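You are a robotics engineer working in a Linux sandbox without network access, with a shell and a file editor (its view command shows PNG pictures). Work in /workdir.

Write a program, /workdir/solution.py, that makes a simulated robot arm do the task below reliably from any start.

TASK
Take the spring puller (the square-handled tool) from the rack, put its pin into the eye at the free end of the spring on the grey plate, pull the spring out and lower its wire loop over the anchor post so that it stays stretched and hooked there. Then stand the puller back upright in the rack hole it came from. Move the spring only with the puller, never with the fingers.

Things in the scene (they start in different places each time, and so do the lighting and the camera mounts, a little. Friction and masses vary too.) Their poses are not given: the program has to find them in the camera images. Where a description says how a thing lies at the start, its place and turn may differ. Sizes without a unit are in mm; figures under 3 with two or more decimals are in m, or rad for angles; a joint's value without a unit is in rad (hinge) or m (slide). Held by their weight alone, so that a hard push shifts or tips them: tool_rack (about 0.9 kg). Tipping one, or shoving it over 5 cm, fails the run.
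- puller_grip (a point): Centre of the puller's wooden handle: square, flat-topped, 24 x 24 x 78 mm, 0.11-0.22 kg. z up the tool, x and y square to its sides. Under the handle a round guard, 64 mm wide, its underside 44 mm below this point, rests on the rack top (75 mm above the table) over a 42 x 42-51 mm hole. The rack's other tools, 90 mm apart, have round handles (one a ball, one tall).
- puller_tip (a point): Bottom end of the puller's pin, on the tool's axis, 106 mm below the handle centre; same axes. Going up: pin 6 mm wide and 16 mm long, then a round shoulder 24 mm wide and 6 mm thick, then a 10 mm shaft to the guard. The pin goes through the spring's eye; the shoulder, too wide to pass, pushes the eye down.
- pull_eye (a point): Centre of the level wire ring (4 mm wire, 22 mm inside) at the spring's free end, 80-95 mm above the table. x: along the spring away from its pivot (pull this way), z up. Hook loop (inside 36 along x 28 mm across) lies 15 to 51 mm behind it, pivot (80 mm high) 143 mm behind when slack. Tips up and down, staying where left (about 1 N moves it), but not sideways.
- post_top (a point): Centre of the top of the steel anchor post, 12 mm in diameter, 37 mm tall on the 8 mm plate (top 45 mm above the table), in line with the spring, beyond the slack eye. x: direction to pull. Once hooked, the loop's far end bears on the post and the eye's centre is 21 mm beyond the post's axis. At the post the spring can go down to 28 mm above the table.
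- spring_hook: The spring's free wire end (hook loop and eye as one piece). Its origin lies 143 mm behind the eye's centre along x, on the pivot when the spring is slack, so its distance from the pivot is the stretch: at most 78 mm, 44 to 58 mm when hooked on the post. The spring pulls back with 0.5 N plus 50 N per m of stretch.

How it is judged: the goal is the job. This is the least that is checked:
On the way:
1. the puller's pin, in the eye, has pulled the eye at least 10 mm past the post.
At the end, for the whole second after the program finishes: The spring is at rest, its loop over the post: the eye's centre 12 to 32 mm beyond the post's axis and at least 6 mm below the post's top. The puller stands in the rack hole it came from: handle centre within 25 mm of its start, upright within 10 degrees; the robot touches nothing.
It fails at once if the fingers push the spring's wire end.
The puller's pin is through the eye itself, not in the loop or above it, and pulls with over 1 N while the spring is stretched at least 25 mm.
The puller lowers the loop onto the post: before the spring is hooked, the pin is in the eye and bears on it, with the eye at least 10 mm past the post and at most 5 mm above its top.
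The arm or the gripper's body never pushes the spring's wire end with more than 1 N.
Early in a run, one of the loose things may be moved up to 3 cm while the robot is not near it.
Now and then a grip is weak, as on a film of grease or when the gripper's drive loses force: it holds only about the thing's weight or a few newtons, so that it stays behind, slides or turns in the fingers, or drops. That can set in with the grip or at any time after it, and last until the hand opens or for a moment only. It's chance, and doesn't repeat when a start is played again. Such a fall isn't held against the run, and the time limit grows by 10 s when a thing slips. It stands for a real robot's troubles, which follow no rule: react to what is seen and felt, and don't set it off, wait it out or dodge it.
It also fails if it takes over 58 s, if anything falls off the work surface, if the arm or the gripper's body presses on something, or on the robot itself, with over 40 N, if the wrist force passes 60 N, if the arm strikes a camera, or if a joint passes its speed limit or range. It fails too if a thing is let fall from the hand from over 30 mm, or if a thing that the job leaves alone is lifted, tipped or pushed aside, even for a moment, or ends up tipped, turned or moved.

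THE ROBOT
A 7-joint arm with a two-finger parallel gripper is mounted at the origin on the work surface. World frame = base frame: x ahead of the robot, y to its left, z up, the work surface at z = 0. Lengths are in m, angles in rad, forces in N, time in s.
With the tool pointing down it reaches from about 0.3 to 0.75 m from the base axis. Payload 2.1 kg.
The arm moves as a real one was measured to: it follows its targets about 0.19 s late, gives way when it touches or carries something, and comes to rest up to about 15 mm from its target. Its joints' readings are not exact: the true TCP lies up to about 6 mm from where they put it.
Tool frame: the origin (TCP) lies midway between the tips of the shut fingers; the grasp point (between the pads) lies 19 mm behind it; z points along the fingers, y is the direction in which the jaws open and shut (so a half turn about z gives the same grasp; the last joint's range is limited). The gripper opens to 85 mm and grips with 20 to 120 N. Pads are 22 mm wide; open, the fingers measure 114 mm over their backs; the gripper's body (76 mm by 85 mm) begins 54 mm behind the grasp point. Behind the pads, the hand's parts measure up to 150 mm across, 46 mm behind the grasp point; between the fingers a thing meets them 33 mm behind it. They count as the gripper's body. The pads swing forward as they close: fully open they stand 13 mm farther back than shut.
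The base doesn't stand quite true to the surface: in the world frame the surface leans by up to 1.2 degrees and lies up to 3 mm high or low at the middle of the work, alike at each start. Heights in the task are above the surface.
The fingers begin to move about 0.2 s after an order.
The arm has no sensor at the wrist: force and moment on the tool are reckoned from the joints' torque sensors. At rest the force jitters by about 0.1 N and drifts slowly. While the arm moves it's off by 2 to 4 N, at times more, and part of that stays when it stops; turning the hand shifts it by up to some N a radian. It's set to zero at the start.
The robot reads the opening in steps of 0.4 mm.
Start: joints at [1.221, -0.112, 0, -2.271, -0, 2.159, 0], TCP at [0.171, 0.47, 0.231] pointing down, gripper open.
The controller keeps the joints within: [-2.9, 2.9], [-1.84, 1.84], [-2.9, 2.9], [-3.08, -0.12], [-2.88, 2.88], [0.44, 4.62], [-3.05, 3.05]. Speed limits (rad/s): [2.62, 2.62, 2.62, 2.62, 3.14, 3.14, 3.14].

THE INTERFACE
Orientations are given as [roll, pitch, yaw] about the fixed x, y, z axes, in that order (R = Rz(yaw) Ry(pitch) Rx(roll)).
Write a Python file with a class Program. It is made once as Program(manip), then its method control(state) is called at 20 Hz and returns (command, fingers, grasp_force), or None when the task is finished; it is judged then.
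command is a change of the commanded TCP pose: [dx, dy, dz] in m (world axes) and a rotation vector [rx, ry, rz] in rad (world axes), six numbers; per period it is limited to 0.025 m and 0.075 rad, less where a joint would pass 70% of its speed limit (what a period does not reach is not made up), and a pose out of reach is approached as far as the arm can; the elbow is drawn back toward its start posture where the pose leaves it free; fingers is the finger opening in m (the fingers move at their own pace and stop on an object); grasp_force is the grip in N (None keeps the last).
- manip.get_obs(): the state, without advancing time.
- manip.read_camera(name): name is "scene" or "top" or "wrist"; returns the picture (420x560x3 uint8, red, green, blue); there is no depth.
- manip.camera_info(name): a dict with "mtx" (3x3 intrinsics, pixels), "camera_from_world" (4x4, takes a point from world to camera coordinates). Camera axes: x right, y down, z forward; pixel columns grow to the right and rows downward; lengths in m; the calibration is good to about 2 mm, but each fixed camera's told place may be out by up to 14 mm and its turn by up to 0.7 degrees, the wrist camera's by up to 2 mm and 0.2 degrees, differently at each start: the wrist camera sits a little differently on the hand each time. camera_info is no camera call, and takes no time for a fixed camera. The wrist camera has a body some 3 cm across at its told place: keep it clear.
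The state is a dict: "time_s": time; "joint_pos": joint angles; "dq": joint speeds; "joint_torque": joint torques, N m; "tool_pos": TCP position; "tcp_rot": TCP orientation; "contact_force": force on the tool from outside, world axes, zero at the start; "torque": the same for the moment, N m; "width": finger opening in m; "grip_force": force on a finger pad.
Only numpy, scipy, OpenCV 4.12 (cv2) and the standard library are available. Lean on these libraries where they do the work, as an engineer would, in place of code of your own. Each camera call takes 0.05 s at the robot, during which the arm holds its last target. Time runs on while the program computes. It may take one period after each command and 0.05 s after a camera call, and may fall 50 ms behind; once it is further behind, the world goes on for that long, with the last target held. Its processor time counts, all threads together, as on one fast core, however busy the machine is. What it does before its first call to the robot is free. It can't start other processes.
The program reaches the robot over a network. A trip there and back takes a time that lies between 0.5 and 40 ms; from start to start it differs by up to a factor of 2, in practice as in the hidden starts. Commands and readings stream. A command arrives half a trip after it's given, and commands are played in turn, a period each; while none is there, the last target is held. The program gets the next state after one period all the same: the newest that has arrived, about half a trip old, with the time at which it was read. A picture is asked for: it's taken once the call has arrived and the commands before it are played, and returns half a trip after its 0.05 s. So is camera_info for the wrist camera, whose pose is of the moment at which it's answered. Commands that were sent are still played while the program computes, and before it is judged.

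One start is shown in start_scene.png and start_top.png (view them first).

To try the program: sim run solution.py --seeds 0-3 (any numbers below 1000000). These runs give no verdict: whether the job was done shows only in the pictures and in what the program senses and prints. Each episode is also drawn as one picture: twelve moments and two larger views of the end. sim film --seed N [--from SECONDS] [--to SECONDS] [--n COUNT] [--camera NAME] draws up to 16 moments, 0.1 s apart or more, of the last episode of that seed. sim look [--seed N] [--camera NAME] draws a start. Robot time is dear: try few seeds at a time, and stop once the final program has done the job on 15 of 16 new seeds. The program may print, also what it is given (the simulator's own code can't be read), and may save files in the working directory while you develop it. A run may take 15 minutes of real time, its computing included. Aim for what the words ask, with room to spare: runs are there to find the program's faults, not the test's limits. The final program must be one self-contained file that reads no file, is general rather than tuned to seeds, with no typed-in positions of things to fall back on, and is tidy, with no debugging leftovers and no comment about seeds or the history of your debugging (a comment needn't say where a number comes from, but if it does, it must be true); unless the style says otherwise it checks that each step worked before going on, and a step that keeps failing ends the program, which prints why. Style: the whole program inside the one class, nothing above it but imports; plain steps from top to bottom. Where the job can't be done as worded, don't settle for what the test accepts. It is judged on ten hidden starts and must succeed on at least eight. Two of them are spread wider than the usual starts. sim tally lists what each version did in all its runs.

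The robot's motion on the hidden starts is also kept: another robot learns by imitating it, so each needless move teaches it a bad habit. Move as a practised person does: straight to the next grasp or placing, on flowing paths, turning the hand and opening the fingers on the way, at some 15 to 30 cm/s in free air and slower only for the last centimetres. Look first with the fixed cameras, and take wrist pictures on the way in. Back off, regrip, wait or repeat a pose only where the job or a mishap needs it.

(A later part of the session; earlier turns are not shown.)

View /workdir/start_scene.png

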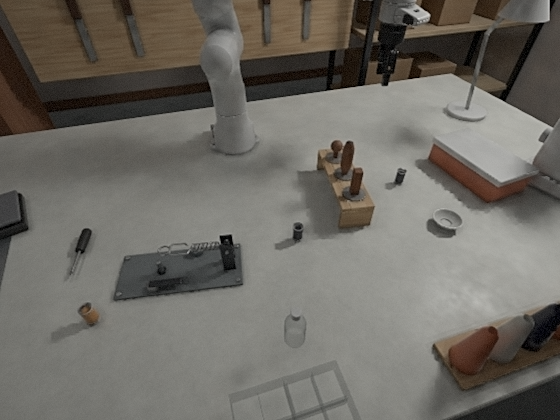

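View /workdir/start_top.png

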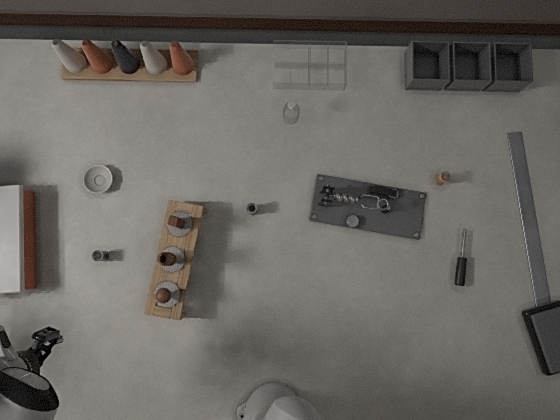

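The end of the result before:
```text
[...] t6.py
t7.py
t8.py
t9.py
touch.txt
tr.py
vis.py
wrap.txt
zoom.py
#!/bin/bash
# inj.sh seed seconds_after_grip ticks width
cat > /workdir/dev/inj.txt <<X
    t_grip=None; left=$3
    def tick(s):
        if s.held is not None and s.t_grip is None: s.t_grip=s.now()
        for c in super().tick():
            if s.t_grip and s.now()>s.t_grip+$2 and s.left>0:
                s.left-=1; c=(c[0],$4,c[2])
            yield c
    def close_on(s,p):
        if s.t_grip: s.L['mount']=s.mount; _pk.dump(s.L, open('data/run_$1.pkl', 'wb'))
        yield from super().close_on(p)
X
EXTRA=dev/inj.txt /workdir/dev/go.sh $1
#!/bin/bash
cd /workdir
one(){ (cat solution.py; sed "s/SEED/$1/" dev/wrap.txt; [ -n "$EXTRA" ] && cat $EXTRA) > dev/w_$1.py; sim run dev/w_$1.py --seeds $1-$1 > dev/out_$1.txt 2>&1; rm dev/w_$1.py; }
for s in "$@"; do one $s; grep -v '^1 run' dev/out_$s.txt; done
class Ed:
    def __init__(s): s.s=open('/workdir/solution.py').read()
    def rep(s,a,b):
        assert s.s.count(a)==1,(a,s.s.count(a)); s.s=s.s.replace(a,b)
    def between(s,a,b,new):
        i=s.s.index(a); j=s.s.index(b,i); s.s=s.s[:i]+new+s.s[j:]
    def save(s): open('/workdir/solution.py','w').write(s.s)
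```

```bash
cd /workdir && sed -n 799,920p solution.py; cat dev/wrap.txt dev/summ.py dev/tr.py; sim tally | tail -30
```

```text
    # ------------------------------------------------------------------ fitting a model to a picture

    def make_view(self, image, mtx, camera_from_world):
        """A picture with its projection and its edges."""
        lab = cv2.cvtColor(image, cv2.COLOR_RGB2LAB).astype(np.float32)
        view = {"image": image, "clear": np.ones(image.shape[:2], np.float32),
                "P": mtx @ camera_from_world[:3], "eye": np.linalg.inv(camera_from_world)[:3, 3]}
        return self.with_edges(view, cv2.GaussianBlur(lab, (0, 0), 0.8), (1, 10, 10))

    def wood_view(self, view):
        """The view with only the edges between wood and grey, which shadows and grain hardly touch."""
        red, _, blue = cv2.split(cv2.GaussianBlur(view["image"].astype(np.float32), (0, 0), 1.0))
        return self.with_edges(view, (400 * (red - blue) / (red + blue + 20))[..., None], (1,))

    @staticmethod
    def with_edges(view, channels, weights):
        """Edges are doubled-angle vectors of length 0 to 1; "broad" is a blurred copy for coarse searches."""
        gx, gy = (cv2.Sobel(channels, -1, *order, scale=1 / 8) for order in ((1, 0), (0, 1)))
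        xx, yy, xy = (cv2.transform(g, np.float32([weights])) for g in (gx * gx, gy * gy, gx * gy))
        size = np.sqrt(xx + yy) + 1e-3
        scale = 1 / (size * (size + 5))
        edges = cv2.merge([(xx - yy) * scale, 2 * xy * scale])
        return dict(view, edges=edges, broad=cv2.GaussianBlur(edges, (0, 0), 2))

    def project(self, view, marks):
        """The marks' pixels and their normals in the picture."""
        points = self.apply(view["P"], marks)
        pixels = points[..., :2] / points[..., 2:]
        along = pixels[:, 1] - pixels[:, 0]
        return pixels.mean(1), along[:, ::-1] * [1, -1] / (np.linalg.norm(along, axis=1, keepdims=True) + 1e-9)

    @staticmethod
    def strength(edges, pixels, normals):
        found = cv2.remap(edges, pixels.astype(np.float32), None, cv2.INTER_LINEAR)
        nx, ny = normals.T.astype(np.float32)
        return found[..., 0] * (nx * nx - ny * ny) + found[..., 1] * (2 * nx * ny)

    def support(self, view, marks, least_seen=0.3):
        """Mean edge strength along the marks that are in sight; too few in sight count against it."""
        pixels, normals = self.project(view, marks)
        seen = cv2.remap(view["clear"], np.float32(pixels[None]), None, cv2.INTER_NEAREST).mean()
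        return float(self.strength(view["edges"], pixels[None], normals).mean() / max(seen, least_seen))

    def linearise(self, view, model, p, which):
        pixels, normals = self.project(view, model(p))
        nudged = [self.project(view, model(p + 1e-4 * np.eye(len(p))[i]))[0] for i in which]
        return pixels, normals, (np.array(nudged) - pixels) / 1e-4

    def search(self, view, model, p, spans, layer="edges"):
        """The best point of a grid about p; spans is {parameter: (reach, step)}."""
        pixels, normals, slopes = self.linearise(view, model, p, spans)
        axes = [np.linspace(-reach, reach, 2 * round(reach / step) + 1) for reach, step in spans.values()]
        trials = np.stack(np.meshgrid(*axes), -1).reshape(-1, len(spans))
        spots = np.float32(pixels) + np.tensordot(np.float32(trials), np.float32(slopes), 1)
        p = np.array(p, float)
        p[list(spans)] += trials[self.strength(view[layer], spots, normals).sum(1).argmax()]
        return p

    def refine(self, view, model, start, spread, reaches=(4, 3, 2, 1.5)):
        """Pull the marks onto the nearest edges by robust least squares; spread is each parameter's freedom."""
        p, free = np.array(start, float), np.flatnonzero(spread)
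        prior = np.diag(np.array(spread)[free] ** -2.0)
        for reach in reaches:
            pixels, normals, slopes = self.linearise(view, model, p, free)
            shifts = np.linspace(-1.5 * reach, 1.5 * reach, 31)[:, None]
            profile = self.strength(view["edges"], pixels + shifts[..., None] * normals, normals)
            peaks = (profile[1:-1] >= profile[2:]) & (profile[1:-1] > profile[:-2])
            profile = np.clip(profile[1:-1], 0, None) * peaks * np.exp(-0.5 * (shifts[1:-1] / reach) ** 2)
            gaps, trust = shifts[1:-1, 0][profile.argmax(0)], profile.max(0)
            jacobian, step = (slopes * normals).sum(2).T, np.zeros(len(free))
            for _ in range(5):
                weighted = jacobian.T * trust / (1 + ((gaps - jacobian @ step) / (0.4 * reach)) ** 2)
                step = np.linalg.solve(weighted @ jacobian + prior, weighted @ gaps + prior @ (start - p)[free])
            p[free] += step
        return p

    # ------------------------------------------------------------------ poses

    @staticmethod
    def matrix(pose):
        result = np.eye(4)
        result[:3, :3], result[:3, 3] = Rotation.from_euler("xyz", pose[3:6]).as_matrix(), pose[:3]
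        return result

    @staticmethod
    def pose(matrix):
        return np.r_[matrix[:3, 3], Rotation.from_matrix(matrix[:3, :3]).as_euler("xyz")]

    @staticmethod
    def apply(matrix, points):
        return points @ matrix[:3, :3].T + matrix[:3, 3]

    @staticmethod
    def difference(a, b):
        """The shift and the rotation vector, in world axes, that take pose b to pose a."""
        return np.r_[a[:3, 3] - b[:3, 3], Rotation.from_matrix(a[:3, :3] @ b[:3, :3].T).as_rotvec()]

    @staticmethod
    def offset(pose, change):
        result = pose.copy()
        result[:3, 3] += change[:3]
        result[:3, :3] = cv2.Rodrigues(change[3:])[0] @ pose[:3, :3]
        return result

    def shifted(self, pose, up):
        return self.offset(pose, np.array([0, 0, up, 0, 0, 0.0]))

import pickle as _pk, time as _tm, traceback as _tb
_Base = Program
class Program(_Base):
    def __init__(s, m):
        s.L = dict(ticks=[], views=[], fits=[]); super().__init__(m)
    def control(s, st):
        t=_tm.process_time()
        try: c = super().control(st)
        except Exception: print(_tb.format_exc()); c = None
        s.L['ticks'].append((st, s.planned(st['time_s']), s.trim.copy(), s.goal, None if s.held is None else s.held.copy(), _tm.process_time()-t, s.fingers)); s.L.setdefault("sent",[]).append((s.now(),s.sent.copy()))
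        if c is None:
            s.L['mount']=s.mount
            s.L['end']={n:(s.manip.read_camera(n),s.manip.camera_info(n)) for n in ('scene','top')}
            _pk.dump(s.L, open('data/run_SEED.pkl', 'wb'))
        return c
    def fixed_view(s,n):
        v=super().fixed_view(n); s.L['views'].append(dict(t=s.now(),name=n,**{k:v[k] for k in('image','P','eye')})); return v
    def look(s,*a,**k):
        b=s.state
        v = yield from super().look(*a,**k)
        s.L['views'].append(dict(t=b['time_s'],name='wrist',**{k:v[k] for k in v if k not in('edges','broad','clear')},held=s.held,plate=s.plate.copy(),rack=s.rack.copy(),slot=s.slot,width=s.state['width']))
        return v
    def refine(s, view, model, *a, **k):
        p = super().refine(view, model, *a, **k)
        s.L['fits'].append(dict(view=len(s.L['views'])-1,own=[i for i,v in enumerate(s.L['views']) if v['image'] is view['image']], p=p.copy(), uv=s.project(view, model(p))[0], sup=s.support(view, model(p))))
        return p
from common import *
ims=[]
for s in sys.argv[1:]:
    L=run(s); print('seed',s); last=-1
    for f in L['fits'][2:]:
        i=f['own'][0]; p=f['p']*1e3
        if len(p)==9:
            r=143+p[8]; txt=f"plate {p[0]:.0f} {p[1]:.0f} z{p[2]:.1f} post{p[6]:.1f} past{-120.5+r*np.cos(p[7]/1e3)-p[6]:.1f} h{80+r*np.sin(p[7]/1e3):.1f}"
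        elif len(p)==4: txt=f'slip {p[0]:.0f} {p[1]:.1f}'
        elif abs(p[0])<60: txt=f"held {p[0]:.1f} {p[1]:.1f} {p[2]:.1f} r{p[3]:.0f} p{p[4]:.0f}"
        else: txt=f"{p[0]:.0f} {p[1]:.0f} z{p[2]:.1f} yaw{p[5]:.0f}"
        print(('\n' if last>=0 else '')+f"  {i} t{L['views'][i]['t']:.1f} " if i!=last else ' | ',txt,f"({f['sup']:.2f})",end=''); last=i
    print()
    for i in (3,7,8,9,11):
        if i>=len(L['views']): ims.append(np.zeros((250,400,3),'u1')); continue
        v=L['views'][i]; im=v['image'][...,::-1].copy()
        for f in L['fits']:
            if i in f['own']:
                for u in f['uv']:
                    if 0<=u[0]<559 and 0<=u[1]<419: im[round(u[1]),round(u[0])]=(0,255,0)
        cv2.putText(im,f"{s}:{i} t={v['t']:.2f}",(85,120),0,.5,(0,255,255),1); ims.append(im[100:350,80:480])
sheet(ims,5)
from common import *
g=prog(); L=run(sys.argv[1]); a,b,k=float(sys.argv[2]),float(sys.argv[3]),int(sys.argv[4])
for st,pl,tr,go,h,cpu,f in L['ticks'][::k]:
    if a<=st['time_s']<=b:
        H=g.hand(st); pt=np.eye(4) if h is None else g.shifted(g.matrix(h),-.106)
        print(f"{st['time_s']:.2f}",np.round((H@pt)[:3,3]*1e3,1),'togoal',np.round(((H-go)@pt)[:3,3]*1e3,1),'rot',np.round(g.difference(H,go)[3:],2),'F',np.round(st['contact_force'],1),f"w{st['width']*1e3:.1f} g{st['grip_force']:.0f} cpu{cpu*1e3:.0f}", np.round(st['joint_pos'],1) if len(sys.argv)>5 else '')
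versions 1-32: 46 runs
version 33, dev/w_18.py: 1 runs, on seeds 18; peak wrist force 4 N, highest fall 0 mm, largest shift of a thing to be left alone 642 mm
version 34, dev/w_14.py: 1 runs, on seeds 14; peak wrist force 6 N, highest fall 0 mm, largest shift of a thing to be left alone 585 mm
version 35, dev/w_16.py: 1 runs, on seeds 16; peak wrist force 11 N, highest fall 0 mm, largest shift of a thing to be left alone 5 mm
version 36, dev/w_18.py: 1 runs, on seeds 18; peak wrist force 38 N, highest fall 123 mm, largest shift of a thing to be left alone 382 mm
version 37, dev/w_20.py: 1 runs, on seeds 20; peak wrist force 13 N, highest fall 0 mm, largest shift of a thing to be left alone 4 mm
version 38, dev/w_18.py: 1 runs, on seeds 18; peak wrist force 4 N, highest fall 122 mm, largest shift of a thing to be left alone 386 mm
version 39, dev/w_21.py: 1 runs, on seeds 21; peak wrist force 6 N, highest fall 123 mm, largest shift of a thing to be left alone 340 mm
version 40, dev/w_20.py: 1 runs, on seeds 20; peak wrist force 8 N, highest fall 83 mm, largest shift of a thing to be left alone 14 mm
version 41, dev/w_21.py: 1 runs, on seeds 21; peak wrist force 30 N, highest fall 108 mm, largest shift of a thing to be left alone 128 mm
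version 42, dev/w_17.py: 1 runs, on seeds 17; peak wrist force 6 N, highest fall 113 mm, largest shift of a thing to be left alone 488 mm
version 43, dev/w_13.py: 1 runs, on seeds 13; peak wrist force 6 N, highest fall 0 mm, largest shift of a thing to be left alone 3 mm
version 44, dev/w_20.py: 1 runs, on seeds 20; peak wrist force 6 N, highest fall 1 mm, largest shift of a thing to be left alone 4 mm
The program as it stands hasn't run.
```

```bash
cd /workdir && sim tally --help 2>&1 | head; sim tally | head -20; cat dev/touch.txt; cat dev/out_14.txt dev/out_13.txt; ls -lt dev/*.txt | head -20
```

```text
usage: sim tally [-h] [program]

positional arguments:
  program

options:
  -h, --help  show this help message and exit
versions 1-32: 46 runs
version 33, dev/w_18.py: 1 runs, on seeds 18; peak wrist force 4 N, highest fall 0 mm, largest shift of a thing to be left alone 642 mm
version 34, dev/w_14.py: 1 runs, on seeds 14; peak wrist force 6 N, highest fall 0 mm, largest shift of a thing to be left alone 585 mm
version 35, dev/w_16.py: 1 runs, on seeds 16; peak wrist force 11 N, highest fall 0 mm, largest shift of a thing to be left alone 5 mm
version 36, dev/w_18.py: 1 runs, on seeds 18; peak wrist force 38 N, highest fall 123 mm, largest shift of a thing to be left alone 382 mm
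version 37, dev/w_20.py: 1 runs, on seeds 20; peak wrist force 13 N, highest fall 0 mm, largest shift of a thing to be left alone 4 mm
version 38, dev/w_18.py: 1 runs, on seeds 18; peak wrist force 4 N, highest fall 122 mm, largest shift of a thing to be left alone 386 mm
version 39, dev/w_21.py: 1 runs, on seeds 21; peak wrist force 6 N, highest fall 123 mm, largest shift of a thing to be left alone 340 mm
version 40, dev/w_20.py: 1 runs, on seeds 20; peak wrist force 8 N, highest fall 83 mm, largest shift of a thing to be left alone 14 mm
version 41, dev/w_21.py: 1 runs, on seeds 21; peak wrist force 30 N, highest fall 108 mm, largest shift of a thing to be left alone 128 mm
version 42, dev/w_17.py: 1 runs, on seeds 17; peak wrist force 6 N, highest fall 113 mm, largest shift of a thing to be left alone 488 mm
version 43, dev/w_13.py: 1 runs, on seeds 13; peak wrist force 6 N, highest fall 0 mm, largest shift of a thing to be left alone 3 mm
version 44, dev/w_20.py: 1 runs, on seeds 20; peak wrist force 6 N, highest fall 1 mm, largest shift of a thing to be left alone 4 mm
The program as it stands hasn't run.
    def hook_spring(s):
        yield from s.until(s.move(s.at_spring(.11,.12),.6))
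        for h in (.12,.05,.02):
            yield from s.until(s.move(s.at_spring(.11,h),.7)+.4)
            v=yield from s.look(); s.locate_held(v); s.follow_plate(v); print(np.round(s.plate*1e3,1),np.round(s.held*1e3,1))
        e=s.move(s.at_spring(.11,-.002),2.5)
        while s.now()<e+.3:
            yield from s.until(s.now()+.2)
            tip=s.apply(np.linalg.inv(s.matrix(s.plate))@s.hand(s.state)@s.matrix(s.held),s.TIP)
            print(np.round(tip*1e3,1),np.round(s.state['contact_force'][2],1))
        raise s.Failed('touch test over')
seed 14: ran (18.84 s, 0.07 s of it while the program computed)
  peaks (forces smoothed over 0.04 s; joint_speed as a share of its limit): {'wrist_N': 5.6, 'joint_speed': 0.4}
  printed:
    low True tip [37.5  0.5 12.6] eye [28.6  0.  29.2] [-1.7  3.9 -2.2]
    released True tip [22.5  0.7 16.2] eye [21.   0.  30.6] [ 0.3 -0.1 -3.8]
    out True tip [85.1  1.2 98.7] eye [21.1  0.  27.1] [-0.3  1.2 -2.9]
    out, plate refitted True tip [ 85.4   0.4 103.9] eye [20.3  0.  31.4] [ 0.4  1.4 -3.9]
    later True tip [ 84.7   0.4 103. ] eye [20.1  0.  32.5] [ 0.5  0.8 -2.9]
    Stopped: probe over
seed 14 drawn, picture: /workdir/pics/film_48_14.png
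1 run
seed 13: ran (17.04 s, 0.17 s of it while the program computed)
  peaks (forces smoothed over 0.04 s; joint_speed as a share of its limit): {'wrist_N': 6.49, 'joint_speed': 0.29}
seed 13 drawn, picture: /workdir/pics/film_57_13.png
1 run
-rw-r--r-- 1 agent agent  308 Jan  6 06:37 dev/out_20.txt
-rw-r--r-- 1 agent agent  424 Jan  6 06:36 dev/inj.txt
-rw-r--r-- 1 agent agent  238 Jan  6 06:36 dev/out_13.txt
-rw-r--r-- 1 agent agent  436 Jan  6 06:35 dev/out_17.txt
-rw-r--r-- 1 agent agent  403 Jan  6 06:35 dev/out_21.txt
-rw-r--r-- 1 agent agent  377 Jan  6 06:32 dev/out_18.txt
-rw-r--r-- 1 agent agent  360 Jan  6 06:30 dev/out_16.txt
-rw-r--r-- 1 agent agent  660 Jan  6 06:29 dev/out_14.txt
-rw-r--r-- 1 agent agent  659 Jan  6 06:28 dev/out_15.txt
-rw-r--r-- 1 agent agent 1221 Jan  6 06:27 dev/probe.txt
-rw-r--r-- 1 agent agent  238 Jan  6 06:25 dev/out_19.txt
-rw-r--r-- 1 agent agent 1560 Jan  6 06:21 dev/wrap.txt
-rw-r--r-- 1 agent agent  306 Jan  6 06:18 dev/out_9.txt
-rw-r--r-- 1 agent agent  237 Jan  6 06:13 dev/out_12.txt
-rw-r--r-- 1 agent agent  238 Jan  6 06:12 dev/out_11.txt
-rw-r--r-- 1 agent agent  237 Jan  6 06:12 dev/out_10.txt
-rw-r--r-- 1 agent agent  235 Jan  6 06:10 dev/out_8.txt
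-rw-r--r-- 1 agent agent  234 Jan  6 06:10 dev/out_7.txt
-rw-r--r-- 1 agent agent 1111 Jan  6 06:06 dev/out_4.txt
-rw-r--r-- 1 agent agent 1205 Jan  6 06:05 dev/out_2.txt
```

```bash
cd /workdir/dev && cat out_21.txt; cat common.py; python3 tr.py 21 0 100 1 | tail -50; cat > er.py <<'X'
from common import *
g=prog()
for s in sys.argv[1:]:
    L=run(s); T=L['ticks']; t=np.array([k[0]['time_s'] for k in T])
    pz=np.array([k[1][2,3] for k in T]); hz=np.array([g.hand(k[0])[2,3] for k in T]); F=np.array([k[0]['contact_force'] for k in T])
    e=np.mean([np.interp(t-l,t,pz) for l in g.LAGS],0)-hz
    idx=[i for i,k in enumerate(T) if k[4] is not None]
    i=idx[-1]; print(s,'err',np.round(e[i-22:i+6:2]*1e3).astype(int),'Fz',np.round(F[i-22:i+6:2,2]).astype(int))
X
python3 er.py 7 8 9 10 11 12 13 16 19 20
```

```text
seed 21: ran (19.48 s, 0.47 s of it while the program computed)
  peaks (forces smoothed over 0.04 s; joint_speed as a share of its limit): {'wrist_N': 29.49, 'joint_speed': 0.7}
  printed:
    Mishap at 6.7 s: the puller has left the fingers
    The puller does not go into the hole; trying again.
    Stopped: the hand has run into something
seed 21 drawn, picture: /workdir/pics/film_55_21.png
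1 run
import pickle,cv2,numpy as np
np.set_printoptions(precision=4,suppress=True,linewidth=200,formatter={"float":lambda x:f"{x:.4g}" if abs(x)<1000 else f"{x:.0f}"})
def cap(i): return pickle.load(open(f'/workdir/data/cap{i}.pkl','rb'))
def rect(img,info,z,x0,y0,n,m,s):
    P=info['mtx']@info['camera_from_world'][:3]
    H=P@np.array([[s,0,x0],[0,s,y0],[0,0,z],[0,0,1]])
    return cv2.warpPerspective(img,H,(n,m),flags=cv2.WARP_INVERSE_MAP|cv2.INTER_LINEAR)
def draw(v,view,marks,img=None,k=3,col=(0,255,0)):
    if img is None: img=cv2.resize(view['image'][...,::-1],None,fx=k,fy=k,interpolation=cv2.INTER_CUBIC)
    uv,_=v.project(view,marks)
    for u in uv:
        if abs(u).max()<2000: cv2.circle(img,tuple(int(round(x*16)) for x in (u+.5)*k-.5),20,col,-1,cv2.LINE_AA,4)
    return img
def crop(img,c,w,h):
    return cv2.getRectSubPix(img,(w,h),(float(round(c[0]))-.5*(1-w%2),float(round(c[1]))-.5*(1-h%2)))
def sheet(ims,n,path='/tmp/z.png'):
    ims=list(ims)+[ims[0]*0]*(-len(ims)%n)
    cv2.imwrite(path,np.vstack([np.hstack(ims[i:i+n]) for i in range(0,len(ims),n)]))
import sys; sys.path.insert(0,'/workdir')
def run(s): return pickle.load(open(f'/workdir/data/run_{s}.pkl','rb'))
def prog():
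    import solution
    return solution.Program(None)
def view(g,v):
    w=g.make_view(v['image'],np.eye(3),np.eye(4)); w.update({k:v[k] for k in v if k in('P','eye','hand')})
    if 'hand' in v: g.held=v['held']; g.state={'width':v['width']}; g.rack=v['rack'].copy(); g.plate=v['plate'].copy(); g.slot=v['slot']
    return w
15.59 [386.5 473.7 261.6] togoal [-2.3 29.7 27.5] rot [0.47 -0.04 0.04] F [1.2 0.7 -0.6] w22.4 g88 cpu0 
15.64 [387.3 474.1 260.2] togoal [-1.6 30 26.1] rot [0.46 -0.04 0.04] F [0.3 0 -0.1] w22.4 g88 cpu0 
15.69 [388.3 473.6 257.9] togoal [-0.5 29.6 23.8] rot [0.45 -0.04 0.03] F [0.5 0.4 -0.3] w22.4 g88 cpu0 
15.74 [388.9 472.6 254.8] togoal [0.1 28.6 20.7] rot [0.43 -0.04 0.03] F [0.4 0.1 0.1] w22.4 g88 cpu0 
15.79 [389.1 471.4 251.8] togoal [0.3 27.4 17.7] rot [0.4 -0.03 0.03] F [0.4 -0.1 -0.6] w22.4 g88 cpu0 
15.84 [389.2 470.2 249.5] togoal [0.3 26.2 15.4] rot [0.37 -0.03 0.03] F [0.7 -0.2 -0.2] w22.4 g88 cpu0 
15.89 [389 469.1 247.9] togoal [0.2 25 13.8] rot [0.33 -0.02 0.03] F [1.2 -0 -0.5] w22.4 g88 cpu0 
15.94 [388.7 468 247] togoal [-0.1 23.9 12.9] rot [0.3 -0.02 0.03] F [1.4 0.9 -2] w22.4 g88 cpu0 
15.99 [388.2 466.8 246.6] togoal [-0.6 22.8 12.5] rot [0.27 -0.02 0.03] F [1.7 1.2 -2] w22.4 g88 cpu3 
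16.04 [387.5 465.5 246.4] togoal [-1.3 21.4 132.3] rot [0.23 -0.02 0.03] F [2.2 1.6 -1.7] w22.4 g88 cpu2 
16.09 [386.8 464 246.3] togoal [-2 20 132.2] rot [0.2 -0.02 0.03] F [2.2 1.4 -1.3] w22.4 g88 cpu2 
16.14 [386 462.2 246] togoal [-2.8 18.2 131.9] rot [0.17 -0.02 0.03] F [2.7 0.2 -0.6] w22.4 g88 cpu3 
16.19 [385.5 460.1 245.5] togoal [-3.4 16.1 131.4] rot [0.14 -0.02 0.03] F [1.8 1.3 -1.2] w22.4 g88 cpu2 
16.24 [385.2 457.8 244.5] togoal [-3.6 13.7 130.4] rot [0.12 -0.02 0.03] F [2.1 1.2 -0.6] w22.4 g88 cpu2 
16.29 [385.3 455.4 243.1] togoal [-3.5 11.4 129] rot [0.1 -0.02 0.03] F [1.6 1.4 -0.6] w22.4 g88 cpu4 
16.34 [385.5 453.2 241.3] togoal [-3.3 9.2 127.2] rot [0.08 -0.02 0.03] F [1.5 1.2 -1.1] w22.4 g88 cpu0 
16.39 [385.7 451.5 239] togoal [-3.1 7.5 124.9] rot [0.06 -0.03 0.02] F [1.1 0.6 -1.1] w22.4 g88 cpu3 
16.44 [386.2 450.7 236.5] togoal [-2.6 6.7 122.4] rot [0.06 -0.03 0.02] F [1 1.7 -0.1] w22.4 g88 cpu4 
16.49 [387.1 450 232.9] togoal [-1.7 5.9 118.8] rot [0.05 -0.03 0.02] F [-0.1 0.8 0.8] w22.4 g88 cpu1 
16.54 [388.2 448.3 227] togoal [-0.6 4.2 112.9] rot [0.05 -0.02 0.02] F [0.2 0.9 1.6] w22.4 g88 cpu0 
16.59 [389.3 445.8 219.1] togoal [0.5 1.8 105] rot [0.04 -0.02 0.01] F [-0.7 0.2 0.2] w22.4 g88 cpu0 
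16.64 [390.2 443.2 209.7] togoal [1.4 -0.9 95.6] rot [0.03 -0.02 0.01] F [-0.6 0.3 0.9] w22.4 g88 cpu0 
16.69 [390.7 441.4 199.7] togoal [1.8 -2.6 85.6] rot [0.02 -0.02 0.01] F [0.8 0.3 1.6] w22.4 g88 cpu0 
16.74 [390.7 440.6 189.6] togoal [1.9 -3.5 75.5] rot [0.02 -0.02 0.01] F [0.3 0.8 1.3] w22.4 g88 cpu2 
16.79 [390.3 440.5 179.4] togoal [1.4 -3.5 138.3] rot [0.02 -0.02 0.01] F [-0.5 1 1.4] w22.4 g88 cpu1 
16.84 [389.6 441 169.5] togoal [0.8 -3 128.4] rot [0.02 -0.02 0.01] F [0.7 1 0.6] w22.4 g88 cpu0 
16.89 [388.8 441.6 159.8] togoal [-0 -2.4 118.7] rot [0.02 -0.02 0.01] F [0.2 0.7 -0.5] w22.4 g88 cpu0 
16.94 [388 442.2 150.7] togoal [-0.8 -1.8 109.6] rot [0.02 -0.02 0.01] F [-0.3 1.1 -0.5] w22.4 g88 cpu0 
16.99 [387.4 442.8 142.2] togoal [-1.4 -1.2 101.1] rot [0.02 -0.02 0.01] F [1.3 2.1 -1.1] w22.4 g88 cpu0 
17.04 [387 443.3 134.5] togoal [-1.8 -0.7 93.4] rot [0.02 -0.02 0.01] F [0.6 2 -0.9] w22.4 g88 cpu0 
17.09 [386.8 443.7 127.5] togoal [-2 -0.3 86.4] rot [0.02 -0.02 0.01] F [0.4 1.4 -0] w22.4 g88 cpu0 
17.14 [386.9 444 121] togoal [-1.9 0 79.9] rot [0.02 -0.02 0.01] F [-0.6 1 0.7] w22.4 g88 cpu0 
17.19 [387 444.2 114.9] togoal [-1.8 0.2 73.8] rot [0.02 -0.02 0.01] F [-0.7 1.1 0.7] w22.4 g88 cpu0 
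17.24 [387.2 444.1 109.1] togoal [-1.6 0.1 68] rot [0.02 -0.02 0.01] F [-0.2 0.9 0.6] w22.4 g88 cpu1 
17.29 [387.4 444 103.6] togoal [-1.4 -0.1 62.5] rot [0.02 -0.02 0.01] F [0.3 0.7 -0.2] w22.4 g88 cpu2 
17.34 [387.5 443.7 98.4] togoal [-1.3 -0.3 57.3] rot [0.02 -0.02 0.01] F [0.2 0.1 -0.5] w22.4 g88 cpu0 
17.39 [387.6 443.6 93.2] togoal [-1.2 -0.5 52.1] rot [0.02 -0.02 0.01] F [0.3 0.3 -0.7] w22.4 g88 cpu0 
17.44 [387.6 443.4 88] togoal [-1.2 -0.7 46.9] rot [0.02 -0.02 0.01] F [0.8 1.1 -1.5] w22.4 g88 cpu0 
17.49 [387.5 443.1 82.5] togoal [-1.3 -1 41.4] rot [0.02 -0.02 0.01] F [0.9 1 -1.2] w22.4 g88 cpu1 
17.54 [387.2 442.6 76.8] togoal [-1.6 -1.4 35.7] rot [0.02 -0.02 0.01] F [-0.1 1.3 -0.3] w22.4 g88 cpu1 
17.59 [387.9 444.2 73.9] togoal [-0.9 0.2 32.8] rot [0.03 -0.02 0.01] F [-3.5 -1.4 14.6] w22.4 g90 cpu2 
17.64 [390.5 446.8 75.2] togoal [1.7 2.8 34.1] rot [0.04 -0.02 0.01] F [-0.5 -0.4 9.1] w22.4 g89 cpu0 
17.69 [391.8 448.4 75.7] togoal [3 4.4 34.6] rot [0.04 -0.02 0] F [-1.9 -1.7 13.7] w22.4 g90 cpu0 
17.74 [392.5 449.4 75.9] togoal [3.7 5.4 34.8] rot [0.05 -0.03 0] F [-3.8 -4.9 16.4] w22.4 g90 cpu1 
17.79 [393.3 450 76.2] togoal [4.4 6 35.1] rot [0.05 -0.03 -0] F [-4.7 -5.7 19.1] w22.4 g91 cpu0 
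17.84 [393.9 450.7 76.6] togoal [5.1 6.7 35.5] rot [0.06 -0.03 -0] F [-5 -5.1 19.5] w22.4 g91 cpu1 
17.89 [394.3 451.3 76.8] togoal [5.5 7.3 35.7] rot [0.06 -0.03 -0] F [-5.4 -4.9 20.8] w22.4 g91 cpu1 
17.94 [394.7 451.9 77] togoal [5.8 7.8 35.9] rot [0.06 -0.03 -0.01] F [-6.1 -5.9 22.9] w22.4 g91 cpu0 
17.99 [395 452.3 77.1] togoal [6.2 8.3 -97] rot [0.07 -0.03 -0.01] F [-6.1 -6.1 25.1] w22.4 g91 cpu3 
18.04 [395.2 453 77.1] togoal [6.4 9 -97] rot [0.07 -0.03 -0.01] F [-2.1 -1.5 23.1] w22.4 g91 cpu0 
7 err [-1 -1 -2 -3 -4 -4 -2  1  3  3  3  2  1  0] Fz [-1 -1 -1  1  2  2  1  1 -1 -1  0 -1 -2 -2]
8 err [-2 -2 -1 -1 -1 -2 -2 -1  1  2  2  1  1 -1] Fz [-3 -2 -2 -2 -1 -2 -2 -2 -2  1  0 -1 -2  5]
9 err [-2 -4 -4 -2  2  4  2 -2 -5 -5 -2  0  2 -1] Fz [ 0  0 -1 -3 -3 -1 -1 -1 -2 -2 -3 -4 -4 -4]
10 err [-2 -1  0  1  1  0 -2 -2  0  2  3  3  2  0] Fz [-3 -3  0  0  0  1  1  1 -1 -2 -1 -2 -2 -2]
11 err [-1 -2 -2 -1 -1 -3 -3 -2 -1  1  1  1  0 -1] Fz [-1 -2 -3  0  0 -1  0  1  0 -1 -1 -1 -1 -2]
12 err [-1 -1 -2 -1 -1 -2 -2  0  1  2  2  1  0  0] Fz [-2 -2 -1 -1  1  1  1  1  0  1 -1 -1 -1 -1]
13 err [-1 -3 -4 -2  1  3  1 -2 -4 -3 -2  0  1  1] Fz [ 1  1  0  0 -1  0  1  0  0  0 -1 -2 -3 -3]
16 err [ 3  5  4  2  0 -1 -4 -7 -7 -4 -1  1  2  0] Fz [-3 -2 -3 -2 -1 -2 -1  0  0  1 -2 -3 -2 -2]
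19 err [-2 -3 -1  2  3  2 -2 -6 -6 -4 -1  2  3 -1] Fz [-2 -2 -3 -3 -2 -2 -2 -1 -1 -1 -2 -4 23 -2]
20 err [-1 -1 -2 -3 -1  2  3  2 -1 -3 -3 -2  0  1] Fz [ 0 -1  0  1 -2 -2 -1 -1 -1  0  1 -1  0  0]
```

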